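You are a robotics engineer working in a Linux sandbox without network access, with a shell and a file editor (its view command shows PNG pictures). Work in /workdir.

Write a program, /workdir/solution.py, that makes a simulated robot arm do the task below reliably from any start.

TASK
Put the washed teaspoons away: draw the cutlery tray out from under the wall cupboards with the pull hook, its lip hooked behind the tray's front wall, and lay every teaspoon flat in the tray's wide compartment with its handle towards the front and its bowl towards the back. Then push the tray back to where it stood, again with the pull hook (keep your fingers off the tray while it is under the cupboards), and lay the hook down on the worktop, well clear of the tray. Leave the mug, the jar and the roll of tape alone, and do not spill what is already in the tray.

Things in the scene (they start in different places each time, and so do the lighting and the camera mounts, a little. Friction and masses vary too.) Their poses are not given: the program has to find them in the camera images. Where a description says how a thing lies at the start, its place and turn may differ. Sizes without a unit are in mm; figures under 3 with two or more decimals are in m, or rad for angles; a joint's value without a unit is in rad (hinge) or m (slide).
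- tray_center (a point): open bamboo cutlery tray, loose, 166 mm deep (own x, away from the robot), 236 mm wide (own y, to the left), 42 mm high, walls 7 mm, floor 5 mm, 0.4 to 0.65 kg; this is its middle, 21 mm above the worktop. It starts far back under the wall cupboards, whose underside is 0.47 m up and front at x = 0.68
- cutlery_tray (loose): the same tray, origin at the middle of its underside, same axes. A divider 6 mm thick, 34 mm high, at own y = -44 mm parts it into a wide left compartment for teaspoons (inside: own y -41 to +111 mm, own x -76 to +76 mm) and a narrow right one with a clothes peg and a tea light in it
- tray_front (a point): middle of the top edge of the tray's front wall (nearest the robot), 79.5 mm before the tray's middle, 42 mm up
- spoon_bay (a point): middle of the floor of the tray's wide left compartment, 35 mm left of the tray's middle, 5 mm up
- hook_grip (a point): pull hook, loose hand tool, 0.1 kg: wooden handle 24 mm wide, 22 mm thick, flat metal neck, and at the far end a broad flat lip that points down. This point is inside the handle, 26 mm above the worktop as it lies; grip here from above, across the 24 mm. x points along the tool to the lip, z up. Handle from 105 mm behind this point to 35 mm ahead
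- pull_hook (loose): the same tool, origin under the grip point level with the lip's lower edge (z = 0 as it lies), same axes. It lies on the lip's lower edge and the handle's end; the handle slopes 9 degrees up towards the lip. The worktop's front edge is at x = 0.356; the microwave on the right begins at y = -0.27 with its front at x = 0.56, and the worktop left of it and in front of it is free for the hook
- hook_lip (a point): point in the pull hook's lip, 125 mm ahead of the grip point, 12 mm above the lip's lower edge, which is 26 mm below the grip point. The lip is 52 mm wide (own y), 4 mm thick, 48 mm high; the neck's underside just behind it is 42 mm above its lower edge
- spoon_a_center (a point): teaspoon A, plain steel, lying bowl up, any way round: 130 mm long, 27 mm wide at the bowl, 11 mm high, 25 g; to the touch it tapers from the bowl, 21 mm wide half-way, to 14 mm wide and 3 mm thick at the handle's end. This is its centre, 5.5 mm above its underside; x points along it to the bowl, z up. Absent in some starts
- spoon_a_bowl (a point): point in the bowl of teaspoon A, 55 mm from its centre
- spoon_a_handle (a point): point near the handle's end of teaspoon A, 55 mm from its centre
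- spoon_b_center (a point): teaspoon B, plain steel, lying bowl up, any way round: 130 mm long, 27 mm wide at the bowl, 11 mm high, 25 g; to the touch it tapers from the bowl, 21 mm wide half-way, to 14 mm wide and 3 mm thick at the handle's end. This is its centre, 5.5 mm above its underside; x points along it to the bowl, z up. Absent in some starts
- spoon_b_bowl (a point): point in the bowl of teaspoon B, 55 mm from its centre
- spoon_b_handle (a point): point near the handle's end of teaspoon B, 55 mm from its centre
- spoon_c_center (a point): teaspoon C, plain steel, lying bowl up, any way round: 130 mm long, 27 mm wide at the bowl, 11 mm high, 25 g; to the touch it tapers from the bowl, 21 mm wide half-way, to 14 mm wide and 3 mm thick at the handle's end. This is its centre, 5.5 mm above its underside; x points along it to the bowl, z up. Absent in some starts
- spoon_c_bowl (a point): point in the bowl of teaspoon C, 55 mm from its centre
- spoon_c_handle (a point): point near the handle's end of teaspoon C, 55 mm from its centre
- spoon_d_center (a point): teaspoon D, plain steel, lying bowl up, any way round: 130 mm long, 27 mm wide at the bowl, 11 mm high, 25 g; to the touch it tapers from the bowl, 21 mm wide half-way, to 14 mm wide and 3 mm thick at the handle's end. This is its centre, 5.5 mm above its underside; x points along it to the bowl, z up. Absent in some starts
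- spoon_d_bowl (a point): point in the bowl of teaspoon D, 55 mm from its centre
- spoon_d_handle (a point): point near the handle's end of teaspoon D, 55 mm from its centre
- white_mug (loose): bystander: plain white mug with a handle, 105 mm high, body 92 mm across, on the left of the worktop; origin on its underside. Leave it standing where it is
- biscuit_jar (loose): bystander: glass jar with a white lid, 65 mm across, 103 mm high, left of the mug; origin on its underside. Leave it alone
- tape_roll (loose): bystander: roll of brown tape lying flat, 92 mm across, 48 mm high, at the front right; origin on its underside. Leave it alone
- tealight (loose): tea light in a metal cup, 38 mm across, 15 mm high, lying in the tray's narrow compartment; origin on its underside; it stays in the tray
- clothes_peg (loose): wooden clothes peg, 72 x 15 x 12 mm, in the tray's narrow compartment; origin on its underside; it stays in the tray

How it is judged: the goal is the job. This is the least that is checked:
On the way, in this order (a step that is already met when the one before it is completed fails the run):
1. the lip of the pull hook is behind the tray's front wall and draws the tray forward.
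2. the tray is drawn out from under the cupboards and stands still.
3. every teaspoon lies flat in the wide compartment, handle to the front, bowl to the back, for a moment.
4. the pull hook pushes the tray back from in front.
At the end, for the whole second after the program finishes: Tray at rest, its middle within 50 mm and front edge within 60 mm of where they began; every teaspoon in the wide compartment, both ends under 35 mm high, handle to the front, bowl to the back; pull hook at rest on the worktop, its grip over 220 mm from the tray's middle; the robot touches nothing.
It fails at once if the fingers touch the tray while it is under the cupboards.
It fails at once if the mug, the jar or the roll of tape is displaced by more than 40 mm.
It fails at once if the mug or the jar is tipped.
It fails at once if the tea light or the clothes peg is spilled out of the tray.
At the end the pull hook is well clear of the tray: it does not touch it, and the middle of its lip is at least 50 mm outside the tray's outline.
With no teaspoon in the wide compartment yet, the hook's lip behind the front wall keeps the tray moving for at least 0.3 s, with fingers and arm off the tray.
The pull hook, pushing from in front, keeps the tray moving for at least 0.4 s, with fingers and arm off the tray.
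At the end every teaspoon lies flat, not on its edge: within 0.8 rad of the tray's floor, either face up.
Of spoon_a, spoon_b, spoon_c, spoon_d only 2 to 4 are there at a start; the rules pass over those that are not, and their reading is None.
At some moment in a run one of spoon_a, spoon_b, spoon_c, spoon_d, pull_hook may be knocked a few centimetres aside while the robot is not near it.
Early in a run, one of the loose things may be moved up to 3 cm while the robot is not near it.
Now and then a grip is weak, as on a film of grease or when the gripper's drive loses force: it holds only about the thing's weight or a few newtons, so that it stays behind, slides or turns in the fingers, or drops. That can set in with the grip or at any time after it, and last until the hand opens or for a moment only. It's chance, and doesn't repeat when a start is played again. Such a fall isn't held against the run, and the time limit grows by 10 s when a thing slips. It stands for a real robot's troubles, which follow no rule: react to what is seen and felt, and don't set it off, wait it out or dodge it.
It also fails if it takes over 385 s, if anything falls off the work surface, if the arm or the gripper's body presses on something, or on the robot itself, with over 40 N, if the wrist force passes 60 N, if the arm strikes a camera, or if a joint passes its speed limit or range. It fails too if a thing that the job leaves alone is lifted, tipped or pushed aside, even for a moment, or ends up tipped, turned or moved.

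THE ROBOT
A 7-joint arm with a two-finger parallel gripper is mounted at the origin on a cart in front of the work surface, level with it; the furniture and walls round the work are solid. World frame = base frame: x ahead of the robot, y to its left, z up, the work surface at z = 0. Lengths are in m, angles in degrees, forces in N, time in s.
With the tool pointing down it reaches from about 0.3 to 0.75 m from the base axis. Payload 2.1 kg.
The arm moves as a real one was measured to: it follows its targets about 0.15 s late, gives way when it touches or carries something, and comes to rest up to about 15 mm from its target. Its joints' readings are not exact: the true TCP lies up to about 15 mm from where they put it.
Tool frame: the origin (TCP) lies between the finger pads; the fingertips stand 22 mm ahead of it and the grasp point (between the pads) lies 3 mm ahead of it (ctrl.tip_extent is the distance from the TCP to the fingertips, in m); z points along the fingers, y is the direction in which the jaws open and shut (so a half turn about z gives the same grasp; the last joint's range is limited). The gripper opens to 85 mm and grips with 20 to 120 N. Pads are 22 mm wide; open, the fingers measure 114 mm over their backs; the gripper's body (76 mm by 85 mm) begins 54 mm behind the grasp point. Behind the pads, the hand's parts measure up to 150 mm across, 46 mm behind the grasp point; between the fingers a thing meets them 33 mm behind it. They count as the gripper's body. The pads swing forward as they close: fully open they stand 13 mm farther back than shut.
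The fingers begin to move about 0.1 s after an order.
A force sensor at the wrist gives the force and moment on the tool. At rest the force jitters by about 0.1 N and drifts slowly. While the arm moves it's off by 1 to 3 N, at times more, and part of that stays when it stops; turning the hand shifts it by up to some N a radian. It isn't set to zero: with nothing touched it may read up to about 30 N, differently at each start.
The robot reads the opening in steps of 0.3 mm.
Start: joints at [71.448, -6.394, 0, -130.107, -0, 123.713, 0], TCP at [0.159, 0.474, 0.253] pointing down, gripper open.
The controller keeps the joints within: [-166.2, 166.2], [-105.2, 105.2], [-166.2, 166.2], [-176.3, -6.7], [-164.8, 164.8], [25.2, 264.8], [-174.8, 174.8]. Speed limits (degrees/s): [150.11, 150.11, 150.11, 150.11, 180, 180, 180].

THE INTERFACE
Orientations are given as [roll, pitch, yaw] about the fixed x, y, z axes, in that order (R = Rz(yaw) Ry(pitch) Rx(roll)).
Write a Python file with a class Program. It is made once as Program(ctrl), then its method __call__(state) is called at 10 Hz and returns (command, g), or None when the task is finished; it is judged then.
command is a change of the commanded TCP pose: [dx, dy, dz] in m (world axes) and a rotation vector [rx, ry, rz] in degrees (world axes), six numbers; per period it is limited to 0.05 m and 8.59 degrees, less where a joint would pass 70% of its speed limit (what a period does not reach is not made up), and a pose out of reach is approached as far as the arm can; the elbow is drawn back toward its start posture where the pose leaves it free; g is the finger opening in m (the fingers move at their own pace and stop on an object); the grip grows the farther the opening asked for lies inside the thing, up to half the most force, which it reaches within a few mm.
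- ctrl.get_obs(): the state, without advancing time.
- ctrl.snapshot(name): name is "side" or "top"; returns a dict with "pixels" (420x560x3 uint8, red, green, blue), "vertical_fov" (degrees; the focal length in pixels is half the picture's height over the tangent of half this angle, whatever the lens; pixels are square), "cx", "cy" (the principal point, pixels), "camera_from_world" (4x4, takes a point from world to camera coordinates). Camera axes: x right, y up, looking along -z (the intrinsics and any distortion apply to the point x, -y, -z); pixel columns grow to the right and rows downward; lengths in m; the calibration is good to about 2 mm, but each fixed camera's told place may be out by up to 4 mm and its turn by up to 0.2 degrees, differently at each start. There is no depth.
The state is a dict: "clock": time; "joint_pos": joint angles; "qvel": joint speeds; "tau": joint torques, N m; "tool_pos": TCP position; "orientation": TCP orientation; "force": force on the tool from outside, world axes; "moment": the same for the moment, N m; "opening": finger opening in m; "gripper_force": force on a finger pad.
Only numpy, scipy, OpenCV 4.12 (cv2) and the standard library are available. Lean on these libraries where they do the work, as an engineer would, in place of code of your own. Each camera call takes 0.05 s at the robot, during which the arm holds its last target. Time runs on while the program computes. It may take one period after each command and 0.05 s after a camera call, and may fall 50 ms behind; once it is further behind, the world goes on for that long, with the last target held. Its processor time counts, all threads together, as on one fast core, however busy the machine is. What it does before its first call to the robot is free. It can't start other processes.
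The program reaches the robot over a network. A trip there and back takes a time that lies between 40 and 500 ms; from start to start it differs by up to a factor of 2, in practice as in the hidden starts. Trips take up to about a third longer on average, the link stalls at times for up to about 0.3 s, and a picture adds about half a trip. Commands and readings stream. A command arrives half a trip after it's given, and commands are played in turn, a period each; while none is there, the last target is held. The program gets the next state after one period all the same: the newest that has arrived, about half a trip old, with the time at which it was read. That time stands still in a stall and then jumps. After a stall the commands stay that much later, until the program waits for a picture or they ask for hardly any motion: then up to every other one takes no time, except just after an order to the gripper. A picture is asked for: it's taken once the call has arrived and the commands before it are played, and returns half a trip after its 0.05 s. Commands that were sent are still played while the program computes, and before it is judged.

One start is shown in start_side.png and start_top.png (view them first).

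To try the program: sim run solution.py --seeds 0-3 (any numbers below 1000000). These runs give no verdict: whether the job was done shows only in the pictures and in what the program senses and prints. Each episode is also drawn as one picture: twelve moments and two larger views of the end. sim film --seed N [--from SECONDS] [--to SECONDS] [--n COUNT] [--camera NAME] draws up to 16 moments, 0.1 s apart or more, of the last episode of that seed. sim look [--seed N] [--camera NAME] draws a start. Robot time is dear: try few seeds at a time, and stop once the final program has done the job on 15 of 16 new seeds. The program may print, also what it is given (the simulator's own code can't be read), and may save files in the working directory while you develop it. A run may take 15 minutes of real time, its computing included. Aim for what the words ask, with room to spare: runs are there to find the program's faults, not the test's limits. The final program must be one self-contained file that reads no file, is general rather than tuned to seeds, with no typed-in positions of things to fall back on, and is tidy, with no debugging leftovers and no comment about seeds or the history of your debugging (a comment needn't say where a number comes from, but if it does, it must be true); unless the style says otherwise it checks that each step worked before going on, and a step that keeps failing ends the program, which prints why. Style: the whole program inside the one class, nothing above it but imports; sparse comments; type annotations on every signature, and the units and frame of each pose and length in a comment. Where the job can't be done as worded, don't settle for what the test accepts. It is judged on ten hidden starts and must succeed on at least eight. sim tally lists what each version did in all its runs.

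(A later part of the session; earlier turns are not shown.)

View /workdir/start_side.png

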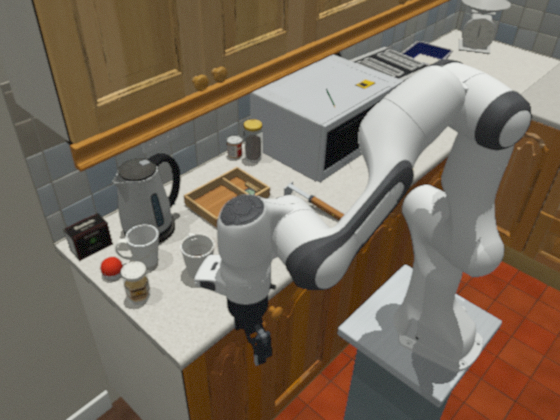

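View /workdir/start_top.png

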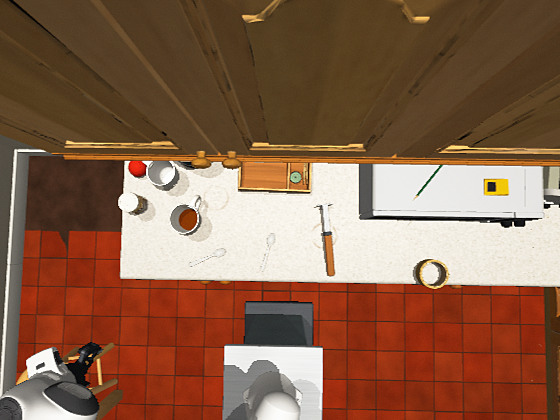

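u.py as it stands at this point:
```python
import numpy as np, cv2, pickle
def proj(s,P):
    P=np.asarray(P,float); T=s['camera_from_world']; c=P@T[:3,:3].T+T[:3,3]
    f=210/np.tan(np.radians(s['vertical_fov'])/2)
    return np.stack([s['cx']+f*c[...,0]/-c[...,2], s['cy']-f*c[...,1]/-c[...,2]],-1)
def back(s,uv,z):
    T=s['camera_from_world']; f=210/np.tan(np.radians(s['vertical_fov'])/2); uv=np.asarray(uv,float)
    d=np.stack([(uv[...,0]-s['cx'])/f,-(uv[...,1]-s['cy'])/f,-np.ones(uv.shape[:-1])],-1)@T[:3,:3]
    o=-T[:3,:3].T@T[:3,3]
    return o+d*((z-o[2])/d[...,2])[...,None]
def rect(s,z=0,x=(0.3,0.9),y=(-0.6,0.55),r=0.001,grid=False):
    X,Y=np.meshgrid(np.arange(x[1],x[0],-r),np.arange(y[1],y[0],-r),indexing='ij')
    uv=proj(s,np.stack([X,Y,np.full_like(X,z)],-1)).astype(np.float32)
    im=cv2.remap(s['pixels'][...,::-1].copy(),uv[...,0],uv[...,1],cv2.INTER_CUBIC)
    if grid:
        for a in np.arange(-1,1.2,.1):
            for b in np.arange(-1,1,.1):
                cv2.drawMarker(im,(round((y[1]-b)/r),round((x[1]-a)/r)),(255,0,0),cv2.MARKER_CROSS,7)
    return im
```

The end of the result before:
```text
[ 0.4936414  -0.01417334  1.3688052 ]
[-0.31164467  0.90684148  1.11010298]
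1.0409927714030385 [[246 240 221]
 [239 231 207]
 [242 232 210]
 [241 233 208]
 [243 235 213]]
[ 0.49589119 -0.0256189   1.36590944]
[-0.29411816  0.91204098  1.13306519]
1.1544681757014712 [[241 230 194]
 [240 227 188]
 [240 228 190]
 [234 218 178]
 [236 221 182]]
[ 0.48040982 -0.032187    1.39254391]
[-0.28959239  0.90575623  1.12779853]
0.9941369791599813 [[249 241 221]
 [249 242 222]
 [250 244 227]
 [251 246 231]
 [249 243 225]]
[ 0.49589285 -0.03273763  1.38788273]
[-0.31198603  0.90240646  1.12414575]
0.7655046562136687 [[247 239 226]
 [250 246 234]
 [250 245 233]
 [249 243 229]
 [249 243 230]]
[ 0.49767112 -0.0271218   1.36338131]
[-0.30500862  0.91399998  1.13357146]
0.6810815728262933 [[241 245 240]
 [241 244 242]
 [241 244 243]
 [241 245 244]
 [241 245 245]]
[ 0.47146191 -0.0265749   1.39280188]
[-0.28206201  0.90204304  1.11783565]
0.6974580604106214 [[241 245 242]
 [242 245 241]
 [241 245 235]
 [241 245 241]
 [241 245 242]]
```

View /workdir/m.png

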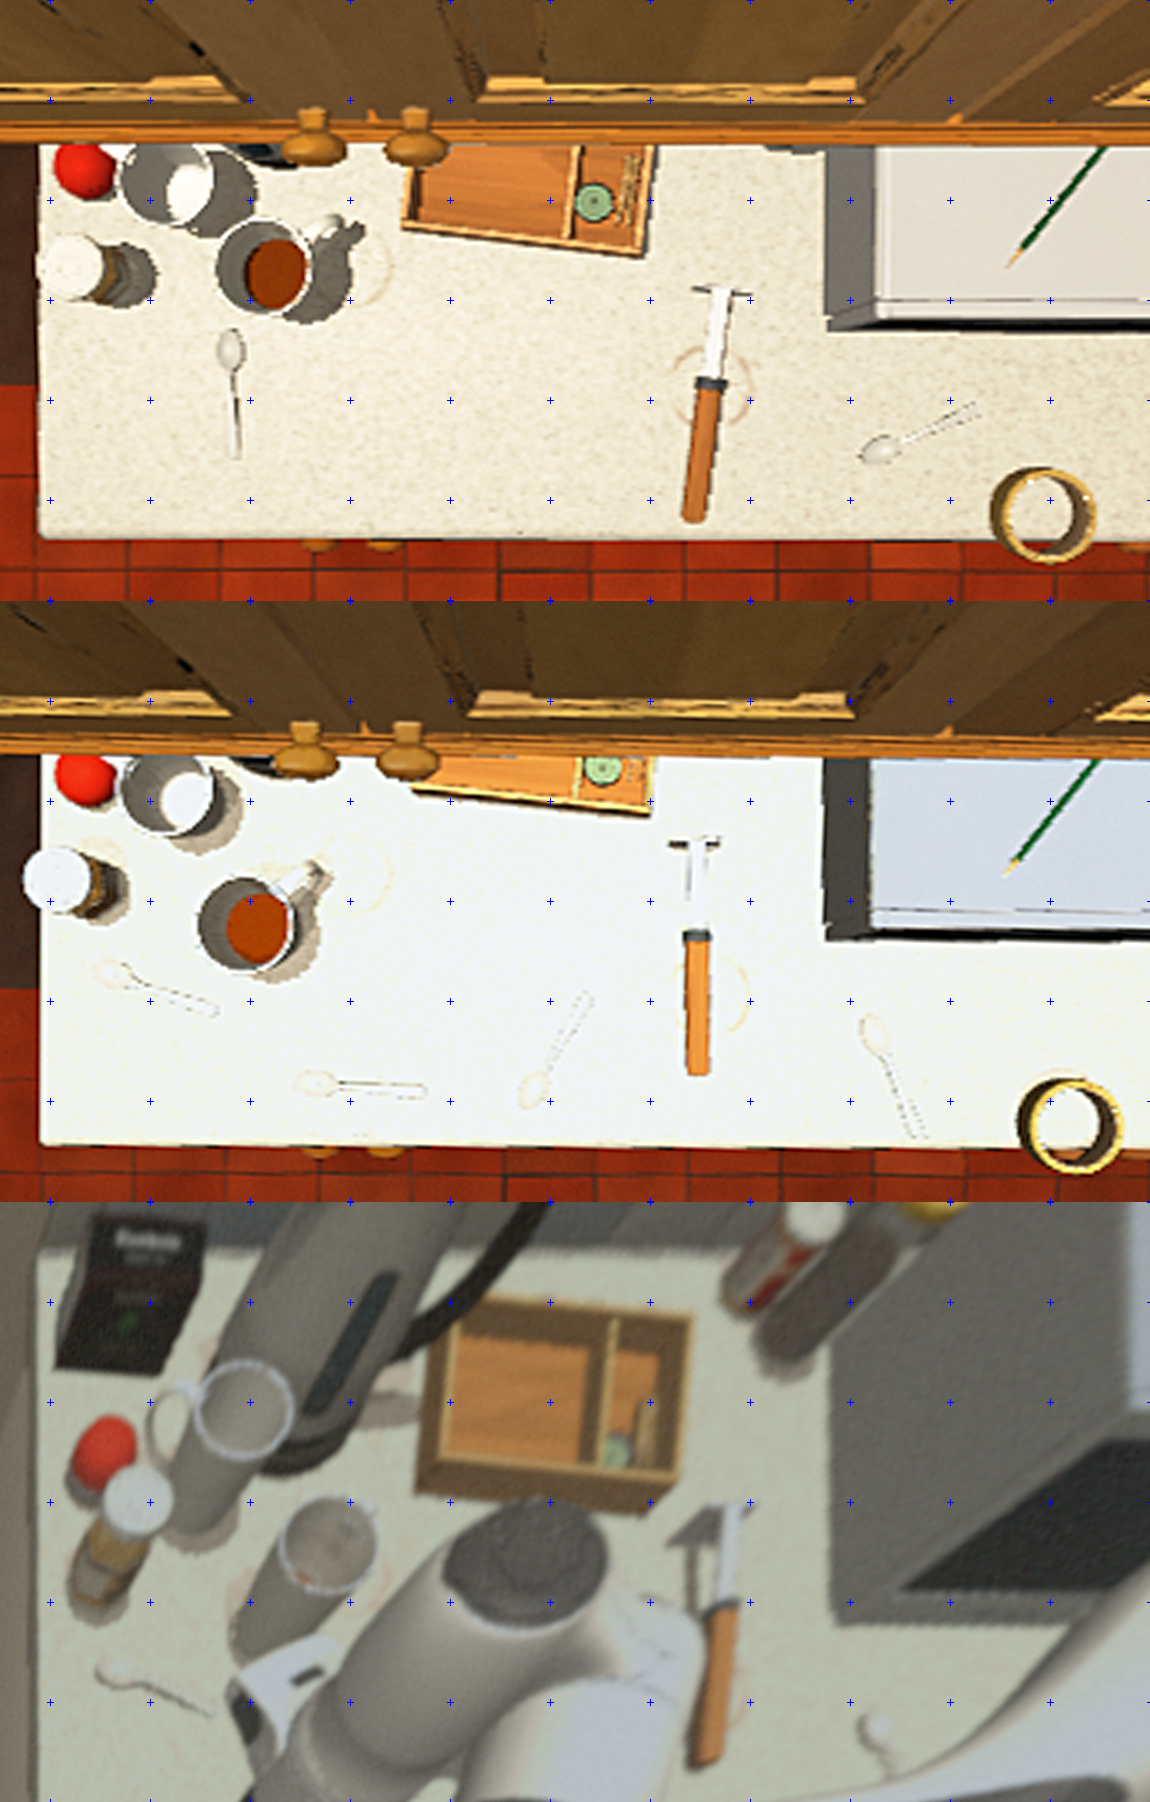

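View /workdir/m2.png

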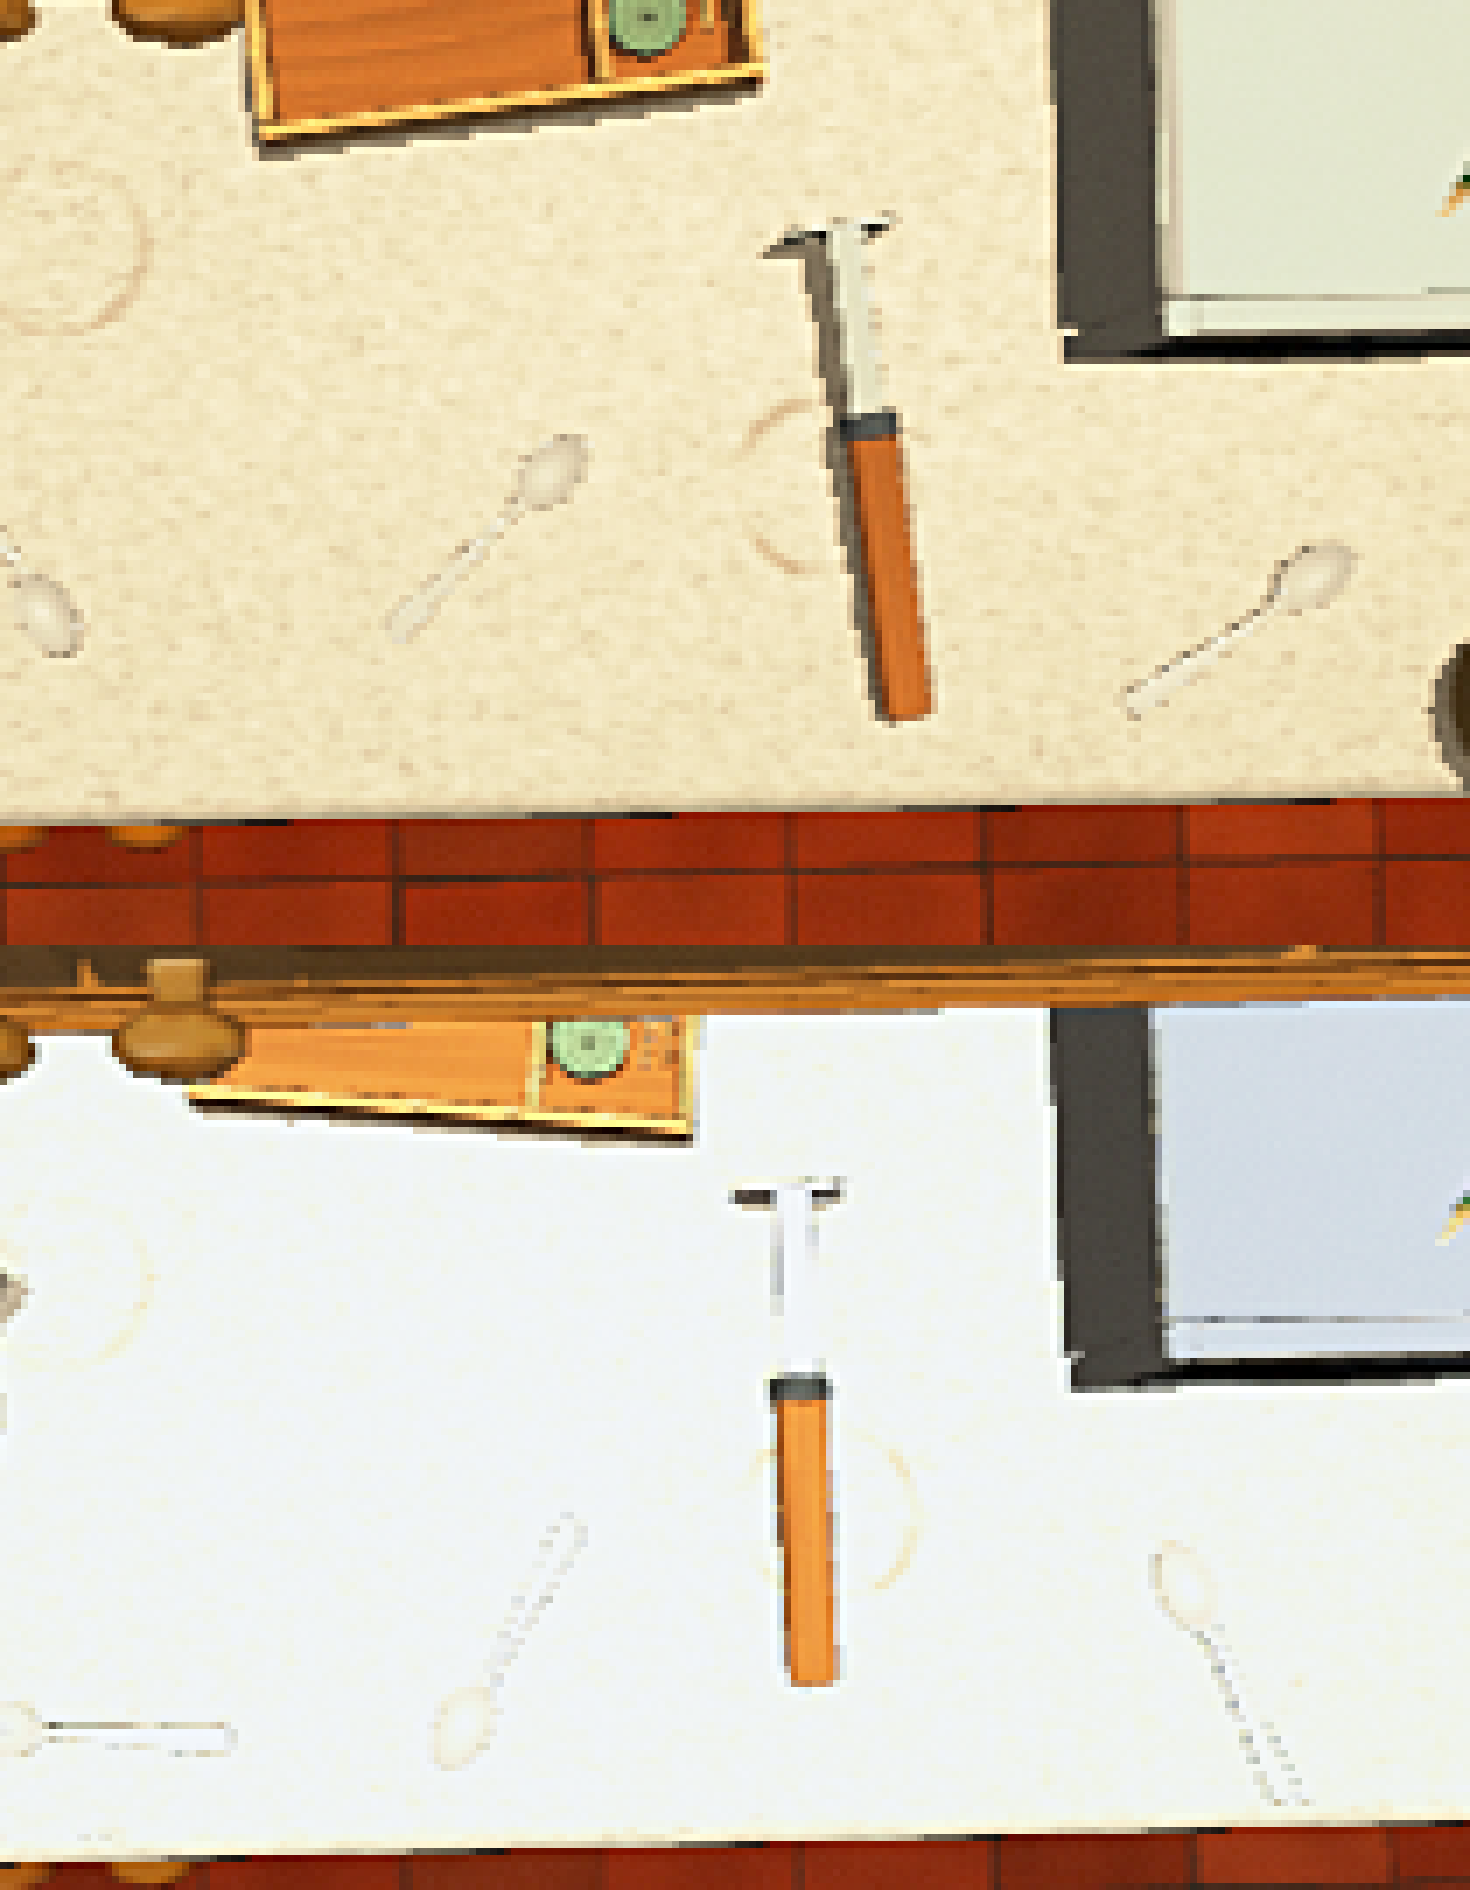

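```bash
cd /workdir; cat > probe1.py <<'E'
import numpy as np, pickle, time, os
from scipy.spatial.transform import Rotation as Rot
def R(yaw,tilt=0,az=0): return Rot.from_euler('z',az,degrees=True)*Rot.from_euler('y',-tilt,degrees=True)*Rot.from_euler('xyz',[180,0,yaw-az],degrees=True)
class Program:
    def __init__(s,ctrl):
        s.c=ctrl; s.gen=None; s.log=[]; s.pics=[]; s.g=0.085
    def __call__(s,st):
        s.st=st
        if s.gen is None:
            s.p=st['tool_pos'].copy(); s.p[2]=0.253; s.R=R(71.448); s.gen=s.run()
        s.log.append((st,s.p.copy(),s.R.as_quat(),s.g))
        r=next(s.gen,None)
        if r is None:
            n=f"d/p1_{abs(s.log[0][0]['force'][0]):.2f}.pkl";print(n); pickle.dump((s.log,s.pics),open(n,'wb'))
        return r
    def step(s,p,R_):
        c=np.r_[p-s.p,(R_*s.R.inv()).as_rotvec(degrees=True)]; s.p=np.array(p);s.R=R_
        return c,s.g
    def move(s,p,R_,v=0.25,w=50,wait=12):
        p=np.array(p);p0=s.p.copy();R0=s.R;rv=(R_*R0.inv()).as_rotvec()
        n=int(max(np.linalg.norm(p-p0)/v,np.degrees(np.linalg.norm(rv))/w,.4)*10)+1
        for i in range(1,n+1):
            a=(1-np.cos(np.pi*i/n))/2
            yield s.step(p0+a*(p-p0),Rot.from_rotvec(a*rv)*R0)
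        for i in range(wait): yield s.step(s.p,s.R)
    def pic(s):
        s.pics.append((s.c.snapshot('top'),s.c.snapshot('side'),s.c.get_obs()))
    def run(s):
        s.pic(); s.g=0
        yield from s.move([.33,.2,.2],R(0))
        yield from s.move([.33,.0,.2],R(0)); s.pic()
        for p,yaw,t,az in [([.45,.1,.08],0,0,0),([.45,.1,.08],0,30,0),([.45,.1,.08],90,30,0),([.45,.1,.08],90,0,0),([.45,.1,.08],170,30,0),([.45,.1,.08],-90,0,0),([.42,.4,.14],0,0,0),([.42,.4,.06],0,0,0),([.42,.4,.14],0,0,0),([.43,-.3,.14],0,0,0),([.43,-.3,.07],0,25,0),([.43,-.3,.14],0,0,0),([.45,.1,.14],0,0,0),([.45,.1,.05],0,0,0)]:
            yield from s.move(p,R(yaw,t,az)); s.pic()
        f0=s.st['force'][2]
        for i in range(70):
            yield s.step(s.p-[0,0,.001],s.R)
            if s.st['force'][2]-f0>12: break
        for i in range(10): yield s.step(s.p,s.R)
        s.pic()
        for i in range(35): yield s.step(s.p+[0,0,.001],s.R)
        for d in ([1,0,0],[-1,0,0],[0,1,0],[0,-1,0]):
            for i in range(25): yield s.step(s.p+.001*np.array(d),s.R)
            for i in range(6): yield s.step(s.p,s.R)
E
time sim run probe1.py --seeds 0
```

```text
seed 0: ran (73.47 s)
  peaks (forces smoothed over 0.04 s; joint_speed as a share of its limit): {'wrist_N': 51.06, 'joint_speed': 0.71}
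  printed:
    d/p1_2.57.pkl
seed 0 drawn, picture: /workdir/pics/film_7_0.png
1 run

real	1m55.276s
user	0m0.046s
sys	0m0.015s
```

```bash
cd /workdir; cat > a1.py <<'E'
from u import *
import sys
from scipy.spatial.transform import Rotation as Rot
np.set_printoptions(precision=1,suppress=True,linewidth=200)
log,pics=pickle.load(open(sys.argv[1],'rb'))
for i,(st,p,q,g) in enumerate(log):
    if i%8==0 and i<len(log)-240 or i>=len(log)-240 and i%2==0:
        print(i,f"{st['clock']:.2f}",p*1000,(st['tool_pos']-p)*1000,(Rot.from_euler('xyz',st['orientation'],degrees=True)*Rot.from_quat(q).inv()).as_rotvec(degrees=True),st['force'])
rows=[]
for t,d,st in pics:
    R=Rot.from_euler('xyz',st['orientation'],degrees=True).as_matrix(); tip=st['tool_pos']+R[:,2]*.022
    r=[]
    for s in (t,d):
        uv=proj(s,tip); M=np.array([[2,0,150-2*uv[0]],[0,2,(130 if s is t else 220)-2*uv[1]]])
        im=cv2.warpAffine(s['pixels'][...,::-1].copy(),M,(300,300),flags=cv2.INTER_CUBIC)
        cv2.circle(im,(150,130 if s is t else 220),2,(0,255,0),-1); r.append(im)
    rows.append(np.hstack(r))
while len(rows)%3: rows.append(rows[0]*0)
cv2.imwrite('m.png',np.vstack([np.hstack(rows[i:i+3]) for i in range(0,len(rows),3)]))
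E
python3 a1.py d/p1_2.57.pkl
```

View /workdir/m.png

```text
0 0.00 [159.  473.9 253. ] [ 0.  0. -2.] [-0.2  0.1 -0. ] [ 2.6  4.8 -8.1]
8 1.57 [253.5 322.6 223.7] [-66.3 116.9  14.7] [-1.5  1.5 31.2] [ 1.6  6.  -8.2]
16 2.33 [330. 200. 200.] [-21.   34.7   3.9] [-0.7  1.9 12.8] [ 4.7  4.5 -8. ]
24 3.17 [330. 200. 200.] [-0.2 -0.3 -2. ] [-0.7  1.3  1.2] [ 4.2  3.1 -8.4]
32 3.91 [330.   82.6 200. ] [  0.6 115.2  -1.8] [-1.3  0.9  1.1] [ 4.1  3.9 -8.3]
40 4.72 [330.   0. 200.] [ 6.3  6.8 -2.8] [ 0.4 -0.1 -1.5] [ 4.1  1.4 -8. ]
48 5.57 [330.   0. 200.] [ 4.1 -0.3 -1.9] [-0.4 -0.4 -0.6] [ 4.1  3.  -8. ]
56 7.29 [450. 100.  80.] [-82.7 -60.1  84.1] [ 0.9 -2.   0.8] [ 2.1  2.5 -7.9]
64 8.06 [450. 100.  80.] [ 2.5 -1.4 -5.5] [-0.6  0.2  1.5] [ 4.4  3.4 -8.1]
72 9.72 [450. 100.  80.] [ 2.4 -0.5 -5.4] [-0.5 18.6  1.3] [ 4.   3.1 -8. ]
80 10.54 [450. 100.  80.] [ 5.9 -4.9 -1.1] [-2.1  9.7 -0.6] [ 3.8  3.  -7.4]
88 12.25 [450. 100.  80.] [ 7.7 -4.4  0.4] [-1.9  9.1 -1. ] [ 4.1  3.2 -7.6]
96 13.07 [450. 100.  80.] [6.1 1.6 1. ] [ 11.9   7.5 -29.5] [ 4.5  3.7 -7.2]
104 13.86 [450. 100.  80.] [ 3.8  1.2 -1.7] [  5.9   1.6 -26.1] [ 2.4  4.9 -7.8]
112 14.67 [450. 100.  80.] [ 5.4  0.6 -1.7] [-5.7 -0.5 -5.4] [ 2.2  4.8 -8.3]
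120 16.37 [450. 100.  80.] [ 5.6  0.8 -2.3] [-6.  -6.1 -4.9] [ 2.2  4.9 -8.3]
128 17.16 [450. 100.  80.] [20.   0.3  2.4] [ -8.7 -15.8  -1.9] [ 2.7  5.4 -7.6]
136 17.95 [450. 100.  80.] [14.7  0.8  0. ] [ -8.7 -12.7  -1.4] [ 1.9  4.7 -8.6]
144 19.77 [450. 100.  80.] [14.8  0.5  0. ] [  1.6  -5.9 -27.1] [ 2.3  4.7 -8.1]
152 20.59 [450. 100.  80.] [ 6.1 -6.7  0.9] [ 13.1  -4.4 -29.4] [ 1.7  3.9 -9.5]
160 21.41 [450. 100.  80.] [ 8.9 -2.6 -1.5] [11.5 -7.3 -7.5] [ 0.6  3.5 -9. ]
168 23.11 [450. 100.  80.] [ 9.1  0.8 -0.5] [12.4 -7.6 -9. ] [ 0.7  3.5 -9.2]
176 23.88 [450. 100.  80.] [ 8.8 -5.6  0.8] [ 21.8 -12.4 -40.9] [-0.   3.2 -9.2]
184 24.69 [450. 100.  80.] [11.6 -1.5  1.6] [ 20.7  -2.8 -44.4] [-0.2  2.  -9.2]
192 25.48 [450. 100.  80.] [12.4 -1.7 -1.7] [  7.8   6.4 -13.2] [ 2.1  1.3 -8.2]
200 27.35 [449.8 102.   80.4] [16.  -5.7 -2.2] [  6.9   7.  -12. ] [ 1.9  0.7 -8.5]
208 28.13 [436.2 237.6 107.5] [ 21.6 -97.1 -20.3] [  4.5  10.  -42.4] [ 2.7  1.1 -8.8]
216 28.93 [420.8 391.9 138.4] [ 19.4 -94.  -21.5] [ -3.9   8.9 -43.6] [ 3.7  1.  -9.1]
224 29.75 [420. 400. 140.] [ 3.7 -6.5 -5. ] [ -7.    6.6 -12.6] [ 4.   3.4 -8. ]
232 31.43 [420.  400.  112.4] [ 5.4 -6.4 23.2] [ -6.8   6.6 -12.1] [ 4.3  2.7 -8.3]
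240 32.24 [420. 400.  60.] [ -2.8 -15.4 -12.1] [ -9.3   8.  -11.8] [  3.7   2.7 -10.2]
248 33.96 [420.  400.   67.6] [  3.4 -10.  -12.8] [ -8.2   7.  -11.6] [ 4.   2.5 -8.3]
256 34.76 [420. 400. 140.] [ 6.7 -3.3 -5.2] [ -6.5   6.6 -11.6] [ 5.   2.7 -6. ]
264 35.52 [420. 400. 140.] [ 6.5 -3.6 -4.7] [ -6.5   6.7 -11.7] [ 4.1  2.6 -8.4]
272 37.22 [421.8 276.6 140. ] [ 7.2 96.7 -9.3] [ -8.3   7.5 -11.6] [ 4.3  2.7 -8.1]
280 38.05 [425.8  -6.6 140. ] [ 12.3 144.   -3.5] [-11.2   8.2 -11.5] [ 3.5  2.9 -9.1]
288 38.79 [ 429.3 -249.9  140. ] [ 14.5 226.2 -16.3] [ -9.8   7.1 -18.5] [ 4.9  2.8 -7.8]
296 39.64 [ 430. -300.  140.] [ 54.  182.1 -39.6] [-12.9   5.1 -25.7] [ 4.7  2.6 -8.3]
304 40.42 [ 430. -300.  140.] [ 56.7 180.2 -40.6] [-13.    5.4 -25.7] [ 4.   2.3 -8.2]
312 42.11 [ 430. -300.   70.] [ 61.1 169.1  -8. ] [ -7.3  23.1 -28. ] [ 4.9  2.1 -6.1]
320 42.95 [ 430. -300.   70.] [ 52.1 179.2 -42.4] [ -1.8   8.6 -28.4] [ 4.2  2.2 -7.3]
324 44.30 [ 430.  -300.    94.2] [ 52.1 179.2 -66.6] [ -3.9   0.1 -28.2] [ 4.   2.1 -7.4]
326 44.50 [ 430.  -300.   133.3] [  52.1  179.2 -105.7] [ -7.4 -13.6 -27.6] [ 4.1  2.2 -7.4]
328 44.71 [ 430. -300.  140.] [ 51.6 180.8 -97.6] [ -7.8 -13.2 -27.5] [  3.    1.5 -11.1]
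330 44.92 [ 430. -300.  140.] [ 58.5 181.9 -40.3] [ -8.7  -2.9 -27.2] [ 4.9  3.5 -5. ]
332 45.11 [ 430. -300.  140.] [ 62.  183.4 -33.2] [-10.8   3.2 -26. ] [ 4.5  1.7 -7.2]
334 45.32 [ 430. -300.  140.] [ 55.6 182.6 -48.1] [-12.2   6.  -25.4] [ 4.1  2.7 -9.4]
336 45.52 [ 430. -300.  140.] [ 56.9 180.4 -44.1] [-12.4   6.  -25.6] [ 4.   1.9 -8.1]
338 45.72 [ 430. -300.  140.] [ 57.5 180.1 -43.5] [-12.5   6.  -25.6] [ 4.   2.4 -8.3]
340 46.79 [ 430.2 -296.6  140. ] [ 57.3 176.7 -43.5] [-12.5   6.  -25.6] [ 4.   2.5 -8.2]
342 47.03 [ 431.5 -270.   140. ] [ 56.  150.2 -43.5] [-12.5   6.  -25.6] [ 4.   2.4 -8.2]
344 47.23 [ 434.  -220.5  140. ] [ 53.6 103.2 -43.3] [-12.4   6.  -25.3] [ 4.2  1.7 -8.5]
346 47.44 [ 437.3 -154.7  140. ] [ 52.3  60.  -42.1] [-12.5   6.3 -24.4] [ 4.6  0.9 -7.5]
348 47.61 [440.9 -81.5 140. ] [ 51.3  29.6 -41.8] [-12.4   6.3 -24.1] [ 3.   1.  -8.9]
350 47.83 [444.5 -10.9 140. ] [ 48.6  36.3 -40.3] [-12.    5.9 -23.9] [ 4.8  3.3 -9.1]
352 48.02 [447.4  47.8 140. ] [ 46.9  49.7 -38. ] [-11.1   5.7 -23.8] [ 4.3  3.6 -6.1]
354 48.21 [449.3  86.5 140. ] [ 45.9  69.7 -38.3] [-11.    5.7 -23.9] [ 5.   1.7 -8.4]
356 48.44 [450. 100. 140.] [ 48.3 121.8 -36.2] [-10.8   6.  -24.4] [ 4.4  3.8 -8.9]
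358 48.62 [450. 100. 140.] [ 46.5 159.5 -39. ] [-12.1   5.9 -23.9] [ 4.8  1.1 -7.5]
360 48.82 [450. 100. 140.] [ 41.4 176.8 -48.6] [-13.1   6.2 -23.9] [ 3.3  3.1 -9.3]
362 49.01 [450. 100. 140.] [ 48.6 172.3 -43.6] [-12.5   6.  -24.5] [ 4.9  1.3 -7.4]
364 49.17 [450. 100. 140.] [ 50.1 171.9 -42.6] [-12.2   6.1 -24.6] [ 3.7  2.3 -8.1]
366 49.42 [450. 100. 140.] [ 49.1 173.5 -43.5] [-12.1   6.2 -24.5] [ 4.1  2.2 -8.2]
368 49.65 [450. 100. 140.] [ 49.1 173.6 -43.5] [-12.1   6.2 -24.5] [ 4.1  2.4 -8.3]
370 50.73 [450.  100.  108.9] [ 49.1 173.6 -12.3] [-12.1   6.2 -24.5] [ 4.1  2.2 -8.3]
372 50.92 [450.  100.   58.6] [ 49.1 173.6  38. ] [-12.1   6.2 -24.5] [ 4.1  2.3 -8.3]
374 51.14 [450. 100.  50.] [ 46.4 171.9  38.5] [-12.7   6.7 -24.4] [ 3.5  2.7 -6.4]
376 51.30 [450. 100.  50.] [ 44.8 170.7   7.5] [-13.1   6.7 -24.3] [ 5.   1.8 -4.8]
378 51.54 [450. 100.  50.] [ 46.9 172.3 -22.8] [-13.5   6.4 -24.2] [1.8 1.7 7.8]
380 51.75 [450. 100.  50.] [ 47.  172.3 -23. ] [-13.7   6.5 -24.1] [ 2.6  3.  11.1]
382 51.96 [450. 100.  50.] [ 47.  172.4 -22.9] [-13.7   6.5 -24.1] [1.8 2.5 9.2]
384 52.16 [450. 100.  50.] [ 47.  172.4 -22.9] [-13.7   6.5 -24.1] [1.8 2.5 9.2]
386 53.21 [450. 100.  49.] [ 47.  172.4 -21.9] [-13.7   6.5 -24.1] [1.9 2.4 9.3]
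388 53.38 [450. 100.  47.] [ 47.  172.4 -19.9] [-13.7   6.5 -24.1] [1.8 2.4 9. ]
390 53.56 [450. 100.  45.] [ 47.  172.4 -18. ] [-13.7   6.5 -24.1] [1.9 2.5 9.8]
392 53.80 [450. 100.  43.] [ 47.  172.4 -16.1] [-13.6   6.7 -24.4] [ 1.6  2.5 11.4]
394 54.02 [450. 100.  41.] [ 47.2 172.6 -14.5] [-12.9   7.3 -26.3] [-14.2  -4.6  28. ]
396 54.17 [450. 100.  41.] [ 47.  173.  -14.5] [-13.2   7.  -26.7] [-22.3  -8.7  32.3]
398 54.36 [450. 100.  41.] [ 46.8 173.2 -14.4] [-13.6   6.6 -26.7] [-21.3  -7.7  32. ]
400 54.58 [450. 100.  41.] [ 46.7 173.2 -14.4] [-13.5   6.6 -26.8] [-23.4  -8.2  33.8]
402 54.81 [450. 100.  41.] [ 46.6 173.2 -14.3] [-13.6   6.6 -26.7] [-21.3  -7.3  32.1]
404 55.00 [450. 100.  41.] [ 46.5 173.2 -14.3] [-13.7   6.5 -26.7] [-21.6  -7.   32.3]
406 56.15 [450. 100.  43.] [ 46.5 173.2 -16.3] [-13.6   6.5 -26.7] [-21.5  -7.1  32.5]
408 56.35 [450. 100.  45.] [ 46.5 173.2 -18.3] [-13.6   6.5 -26.6] [-21.2  -6.9  32.5]
410 56.53 [450. 100.  47.] [ 46.5 173.2 -20.3] [-13.6   6.5 -26.5] [-20.  -7.  33.]
412 56.72 [450. 100.  49.] [ 46.4 173.2 -22.2] [-13.7   6.5 -26.4] [-17.3  -6.   30.5]
414 56.95 [450. 100.  51.] [ 46.4 173.1 -24.1] [-13.7   6.6 -26.3] [-14.2  -4.7  26.4]
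416 57.14 [450. 100.  53.] [ 46.4 173.  -26. ] [-13.6   6.6 -26.2] [-11.6  -3.6  23.1]
418 57.35 [450. 100.  55.] [ 46.4 173.  -27.9] [-13.6   6.6 -26.2] [-9.2 -2.7 19.7]
420 57.54 [450. 100.  57.] [ 46.3 172.9 -29.8] [-13.6   6.6 -26.1] [-7.2 -2.  16.7]
422 57.73 [450. 100.  59.] [ 46.3 172.9 -31.7] [-13.6   6.7 -26.1] [-5.6 -1.2 13.9]
424 57.92 [450. 100.  61.] [ 46.3 172.9 -33.6] [-13.6   6.7 -26. ] [-4.1 -0.5 11.4]
426 58.14 [450. 100.  63.] [ 46.3 172.8 -35.5] [-13.6   6.7 -26. ] [-2.4  0.1  8.4]
428 58.34 [450. 100.  65.] [ 46.2 172.8 -37.3] [-13.6   6.7 -25.9] [-1.   0.9  5.8]
430 58.52 [450. 100.  67.] [ 46.2 172.7 -39.2] [-13.6   6.7 -25.9] [0.2 1.3 3.4]
432 58.74 [450. 100.  69.] [ 46.1 172.7 -41. ] [-13.7   6.7 -25.8] [1.2 1.9 0.8]
434 58.91 [450. 100.  71.] [ 46.1 172.6 -42.9] [-13.7   6.8 -25.8] [ 2.2  2.3 -1.4]
436 59.16 [450. 100.  73.] [ 46.  172.5 -44.7] [-13.7   6.8 -25.8] [ 3.2  2.6 -4. ]
438 59.34 [450. 100.  75.] [ 45.9 172.5 -46.5] [-13.7   6.8 -25.7] [ 3.7  2.9 -6.1]
440 59.56 [451. 100.  76.] [ 44.8 172.4 -47.2] [-13.7   6.8 -25.7] [ 4.1  2.7 -8. ]
442 59.73 [453. 100.  76.] [ 42.7 171.9 -46.8] [-13.7   6.9 -25.7] [ 4.2  2.3 -8.6]
444 59.88 [455. 100.  76.] [ 40.9 172.  -45.7] [-13.6   6.9 -25.8] [ 4.2  2.3 -8.4]
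446 60.12 [457. 100.  76.] [ 39.  170.3 -45.1] [-14.    6.8 -25.3] [ 4.1  2.1 -8.3]
448 60.32 [459. 100.  76.] [ 37.4 169.7 -46. ] [-13.9   7.1 -24.4] [ 4.   2.6 -8.3]
450 60.53 [461. 100.  76.] [ 37.8 168.9 -45.3] [-13.6   7.  -24.2] [ 4.3  2.1 -8.3]
452 60.76 [463. 100.  76.] [ 36.7 168.9 -45.1] [-13.5   6.9 -24.2] [ 4.   2.2 -8.3]
454 60.91 [465. 100.  76.] [ 35.3 168.4 -45. ] [-13.4   6.8 -24.2] [ 4.2  2.3 -8.2]
456 61.12 [467. 100.  76.] [ 34.3 167.7 -44.8] [-13.4   6.8 -24.2] [ 4.1  2.2 -8.3]
458 61.33 [469. 100.  76.] [ 33.2 167.  -44.6] [-13.3   6.8 -24.2] [ 4.2  2.4 -8.1]
460 61.54 [471. 100.  76.] [ 31.9 166.3 -44.3] [-13.2   6.7 -24.2] [ 3.8  2.3 -8.3]
462 61.71 [473. 100.  76.] [ 30.6 165.7 -44.2] [-13.2   6.7 -24.2] [ 3.9  2.3 -8.6]
464 61.95 [475. 100.  76.] [ 29.4 164.9 -43.9] [-13.1   6.7 -24.2] [ 4.2  2.5 -8.3]
466 62.16 [475. 100.  76.] [ 30.2 164.2 -43.7] [-13.1   6.6 -24.2] [ 4.1  2.4 -8.2]
468 62.27 [475. 100.  76.] [ 30.6 163.8 -43.5] [-13.    6.6 -24.2] [ 4.   2.5 -8.2]
470 62.55 [475. 100.  76.] [ 31.1 163.4 -43.3] [-13.    6.6 -24.2] [ 3.8  2.4 -8.3]
472 62.75 [473. 100.  76.] [ 33.1 163.5 -43.3] [-13.    6.6 -24.2] [ 3.7  2.3 -8.2]
474 62.95 [471. 100.  76.] [ 35.1 163.5 -43.3] [-13.    6.6 -24.2] [ 4.   2.4 -8.3]
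476 63.14 [469. 100.  76.] [ 37.2 163.7 -43.9] [-13.    6.5 -24.1] [ 3.9  2.5 -8. ]
478 63.31 [467. 100.  76.] [ 39.7 163.5 -44.9] [-12.7   6.5 -24.4] [ 4.1  2.2 -8.6]
480 63.54 [465. 100.  76.] [ 40.3 164.5 -44.3] [-12.7   6.4 -24.8] [ 3.8  2.2 -8.1]
482 63.74 [463. 100.  76.] [ 40.2 165.1 -44.2] [-12.8   6.4 -25. ] [ 4.3  2.3 -8.8]
484 63.94 [461. 100.  76.] [ 40.2 164.9 -44.3] [-12.9   6.5 -25.3] [ 4.1  2.3 -8. ]
486 64.15 [459. 100.  76.] [ 40.1 164.9 -44.3] [-12.9   6.5 -25.5] [ 4.   2.4 -8. ]
488 64.36 [457. 100.  76.] [ 40.  165.  -44.2] [-13.    6.5 -25.7] [ 3.9  2.2 -7.7]
490 64.53 [455. 100.  76.] [ 40.2 165.  -44.2] [-13.1   6.6 -25.8] [ 4.   2.3 -7.9]
492 64.75 [453. 100.  76.] [ 40.  165.2 -44.2] [-13.1   6.6 -26. ] [ 4.3  2.5 -8.1]
494 64.88 [451. 100.  76.] [ 40.5 165.4 -44.3] [-13.1   6.6 -26.1] [ 4.2  2.3 -8.4]
496 65.15 [450. 100.  76.] [ 38.3 165.9 -44.5] [-13.2   6.7 -26.1] [ 4.1  2.  -8.2]
498 65.33 [450. 100.  76.] [ 36.  166.1 -44.6] [-13.2   6.8 -26. ] [ 4.2  2.1 -7.9]
500 65.50 [450. 100.  76.] [ 34.7 165.1 -44.4] [-13.5   6.7 -25.8] [ 4.4  2.1 -8. ]
502 65.75 [450. 101.  76.] [ 34.1 163.  -43.7] [-13.8   6.5 -25.7] [ 4.2  2.2 -8.2]
504 65.92 [450. 103.  76.] [ 34.  160.7 -43.4] [-13.8   6.5 -25.7] [ 4.1  2.2 -8.3]
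506 66.15 [450. 105.  76.] [ 34.  159.1 -42.9] [-13.6   6.5 -25.8] [ 4.2  2.1 -8.5]
508 66.33 [450. 107.  76.] [ 34.  159.1 -42.1] [-13.4   6.4 -25.8] [ 4.   2.4 -8.2]
510 66.53 [450. 109.  76.] [ 33.8 159.4 -41.3] [-13.2   6.3 -25.8] [ 4.1  2.1 -8.4]
512 66.75 [450. 111.  76.] [ 33.5 159.4 -40.8] [-13.    6.2 -25.9] [ 4.   2.1 -8.2]
514 66.94 [450. 113.  76.] [ 33.1 159.  -40.6] [-12.9   6.2 -25.9] [ 4.1  2.4 -8.2]
516 67.14 [450. 115.  76.] [ 32.5 158.6 -40.5] [-12.8   6.3 -25.9] [ 4.5  2.2 -8.2]
518 67.33 [450. 117.  76.] [ 32.  158.  -40.5] [-12.7   6.3 -25.8] [ 3.8  2.  -8.2]
520 67.53 [450. 119.  76.] [ 32.7 158.2 -40.7] [-12.5   6.1 -25.6] [ 4.2  2.  -8.5]
522 67.75 [450. 121.  76.] [ 33.8 158.7 -41.3] [-12.2   5.9 -25.4] [ 4.   1.8 -8. ]
524 67.88 [450. 123.  76.] [ 34.5 158.4 -41.8] [-12.1   5.8 -25.2] [ 4.2  1.9 -8.2]
526 68.15 [450. 125.  76.] [ 35.6 159.5 -42.2] [-11.9   5.5 -24.8] [ 4.   1.9 -8.2]
528 68.31 [450. 125.  76.] [ 35.6 161.1 -42.1] [-11.9   5.5 -24.6] [ 3.6  2.  -8.4]
530 68.55 [450. 125.  76.] [ 35.5 163.5 -42.1] [-11.9   5.5 -24.2] [ 4.1  1.7 -8.2]
532 68.72 [450. 125.  76.] [ 35.6 164.4 -42.3] [-12.    5.5 -24.1] [ 4.   2.2 -8.4]
534 68.92 [450. 123.  76.] [ 35.7 166.3 -42.5] [-12.    5.4 -24. ] [ 3.8  2.2 -8.2]
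536 69.12 [450. 121.  76.] [ 35.8 168.3 -42.4] [-12.    5.4 -24. ] [ 3.9  2.3 -8.2]
538 69.33 [450. 119.  76.] [ 36.1 169.9 -42.3] [-12.1   5.4 -24. ] [ 3.8  2.2 -8.3]
540 69.51 [450. 117.  76.] [ 36.7 171.2 -42. ] [-12.1   5.3 -24.1] [ 4.1  2.3 -8.4]
542 69.70 [450. 115.  76.] [ 37.3 172.3 -41.9] [-12.2   5.2 -24.2] [ 4.3  2.3 -8.1]
544 69.93 [450. 113.  76.] [ 36.8 171.6 -42.9] [-12.5   5.4 -24.4] [ 4.2  2.7 -7.9]
546 70.12 [450. 111.  76.] [ 36.3 171.4 -43.8] [-12.7   5.5 -24.6] [ 4.6  2.6 -8.4]
548 70.35 [450. 109.  76.] [ 35.8 170.8 -44.7] [-13.    5.6 -24.8] [ 3.7  2.5 -8.2]
550 70.56 [450. 107.  76.] [ 35.4 170.5 -45.5] [-13.3   5.7 -25. ] [ 4.5  2.7 -8.3]
552 70.71 [450. 105.  76.] [ 34.9 170.9 -45.4] [-13.4   5.9 -25.2] [ 3.8  2.6 -8.3]
554 70.96 [450. 103.  76.] [ 33.9 170.3 -44.5] [-13.6   6.1 -25.6] [ 4.1  2.1 -8.3]
556 71.15 [450. 101.  76.] [ 33.3 169.9 -44. ] [-13.8   6.3 -25.7] [ 4.1  2.5 -8.3]
558 71.33 [450. 100.  76.] [ 33.3 168.5 -44. ] [-13.9   6.4 -25.7] [ 4.   2.7 -8.2]
560 71.55 [450. 100.  76.] [ 33.9 165.4 -43.9] [-14.    6.4 -25.7] [ 4.   2.4 -8.4]
562 71.74 [450. 100.  76.] [ 34.2 163.2 -43.8] [-14.    6.4 -25.7] [ 4.1  2.1 -8.1]
```

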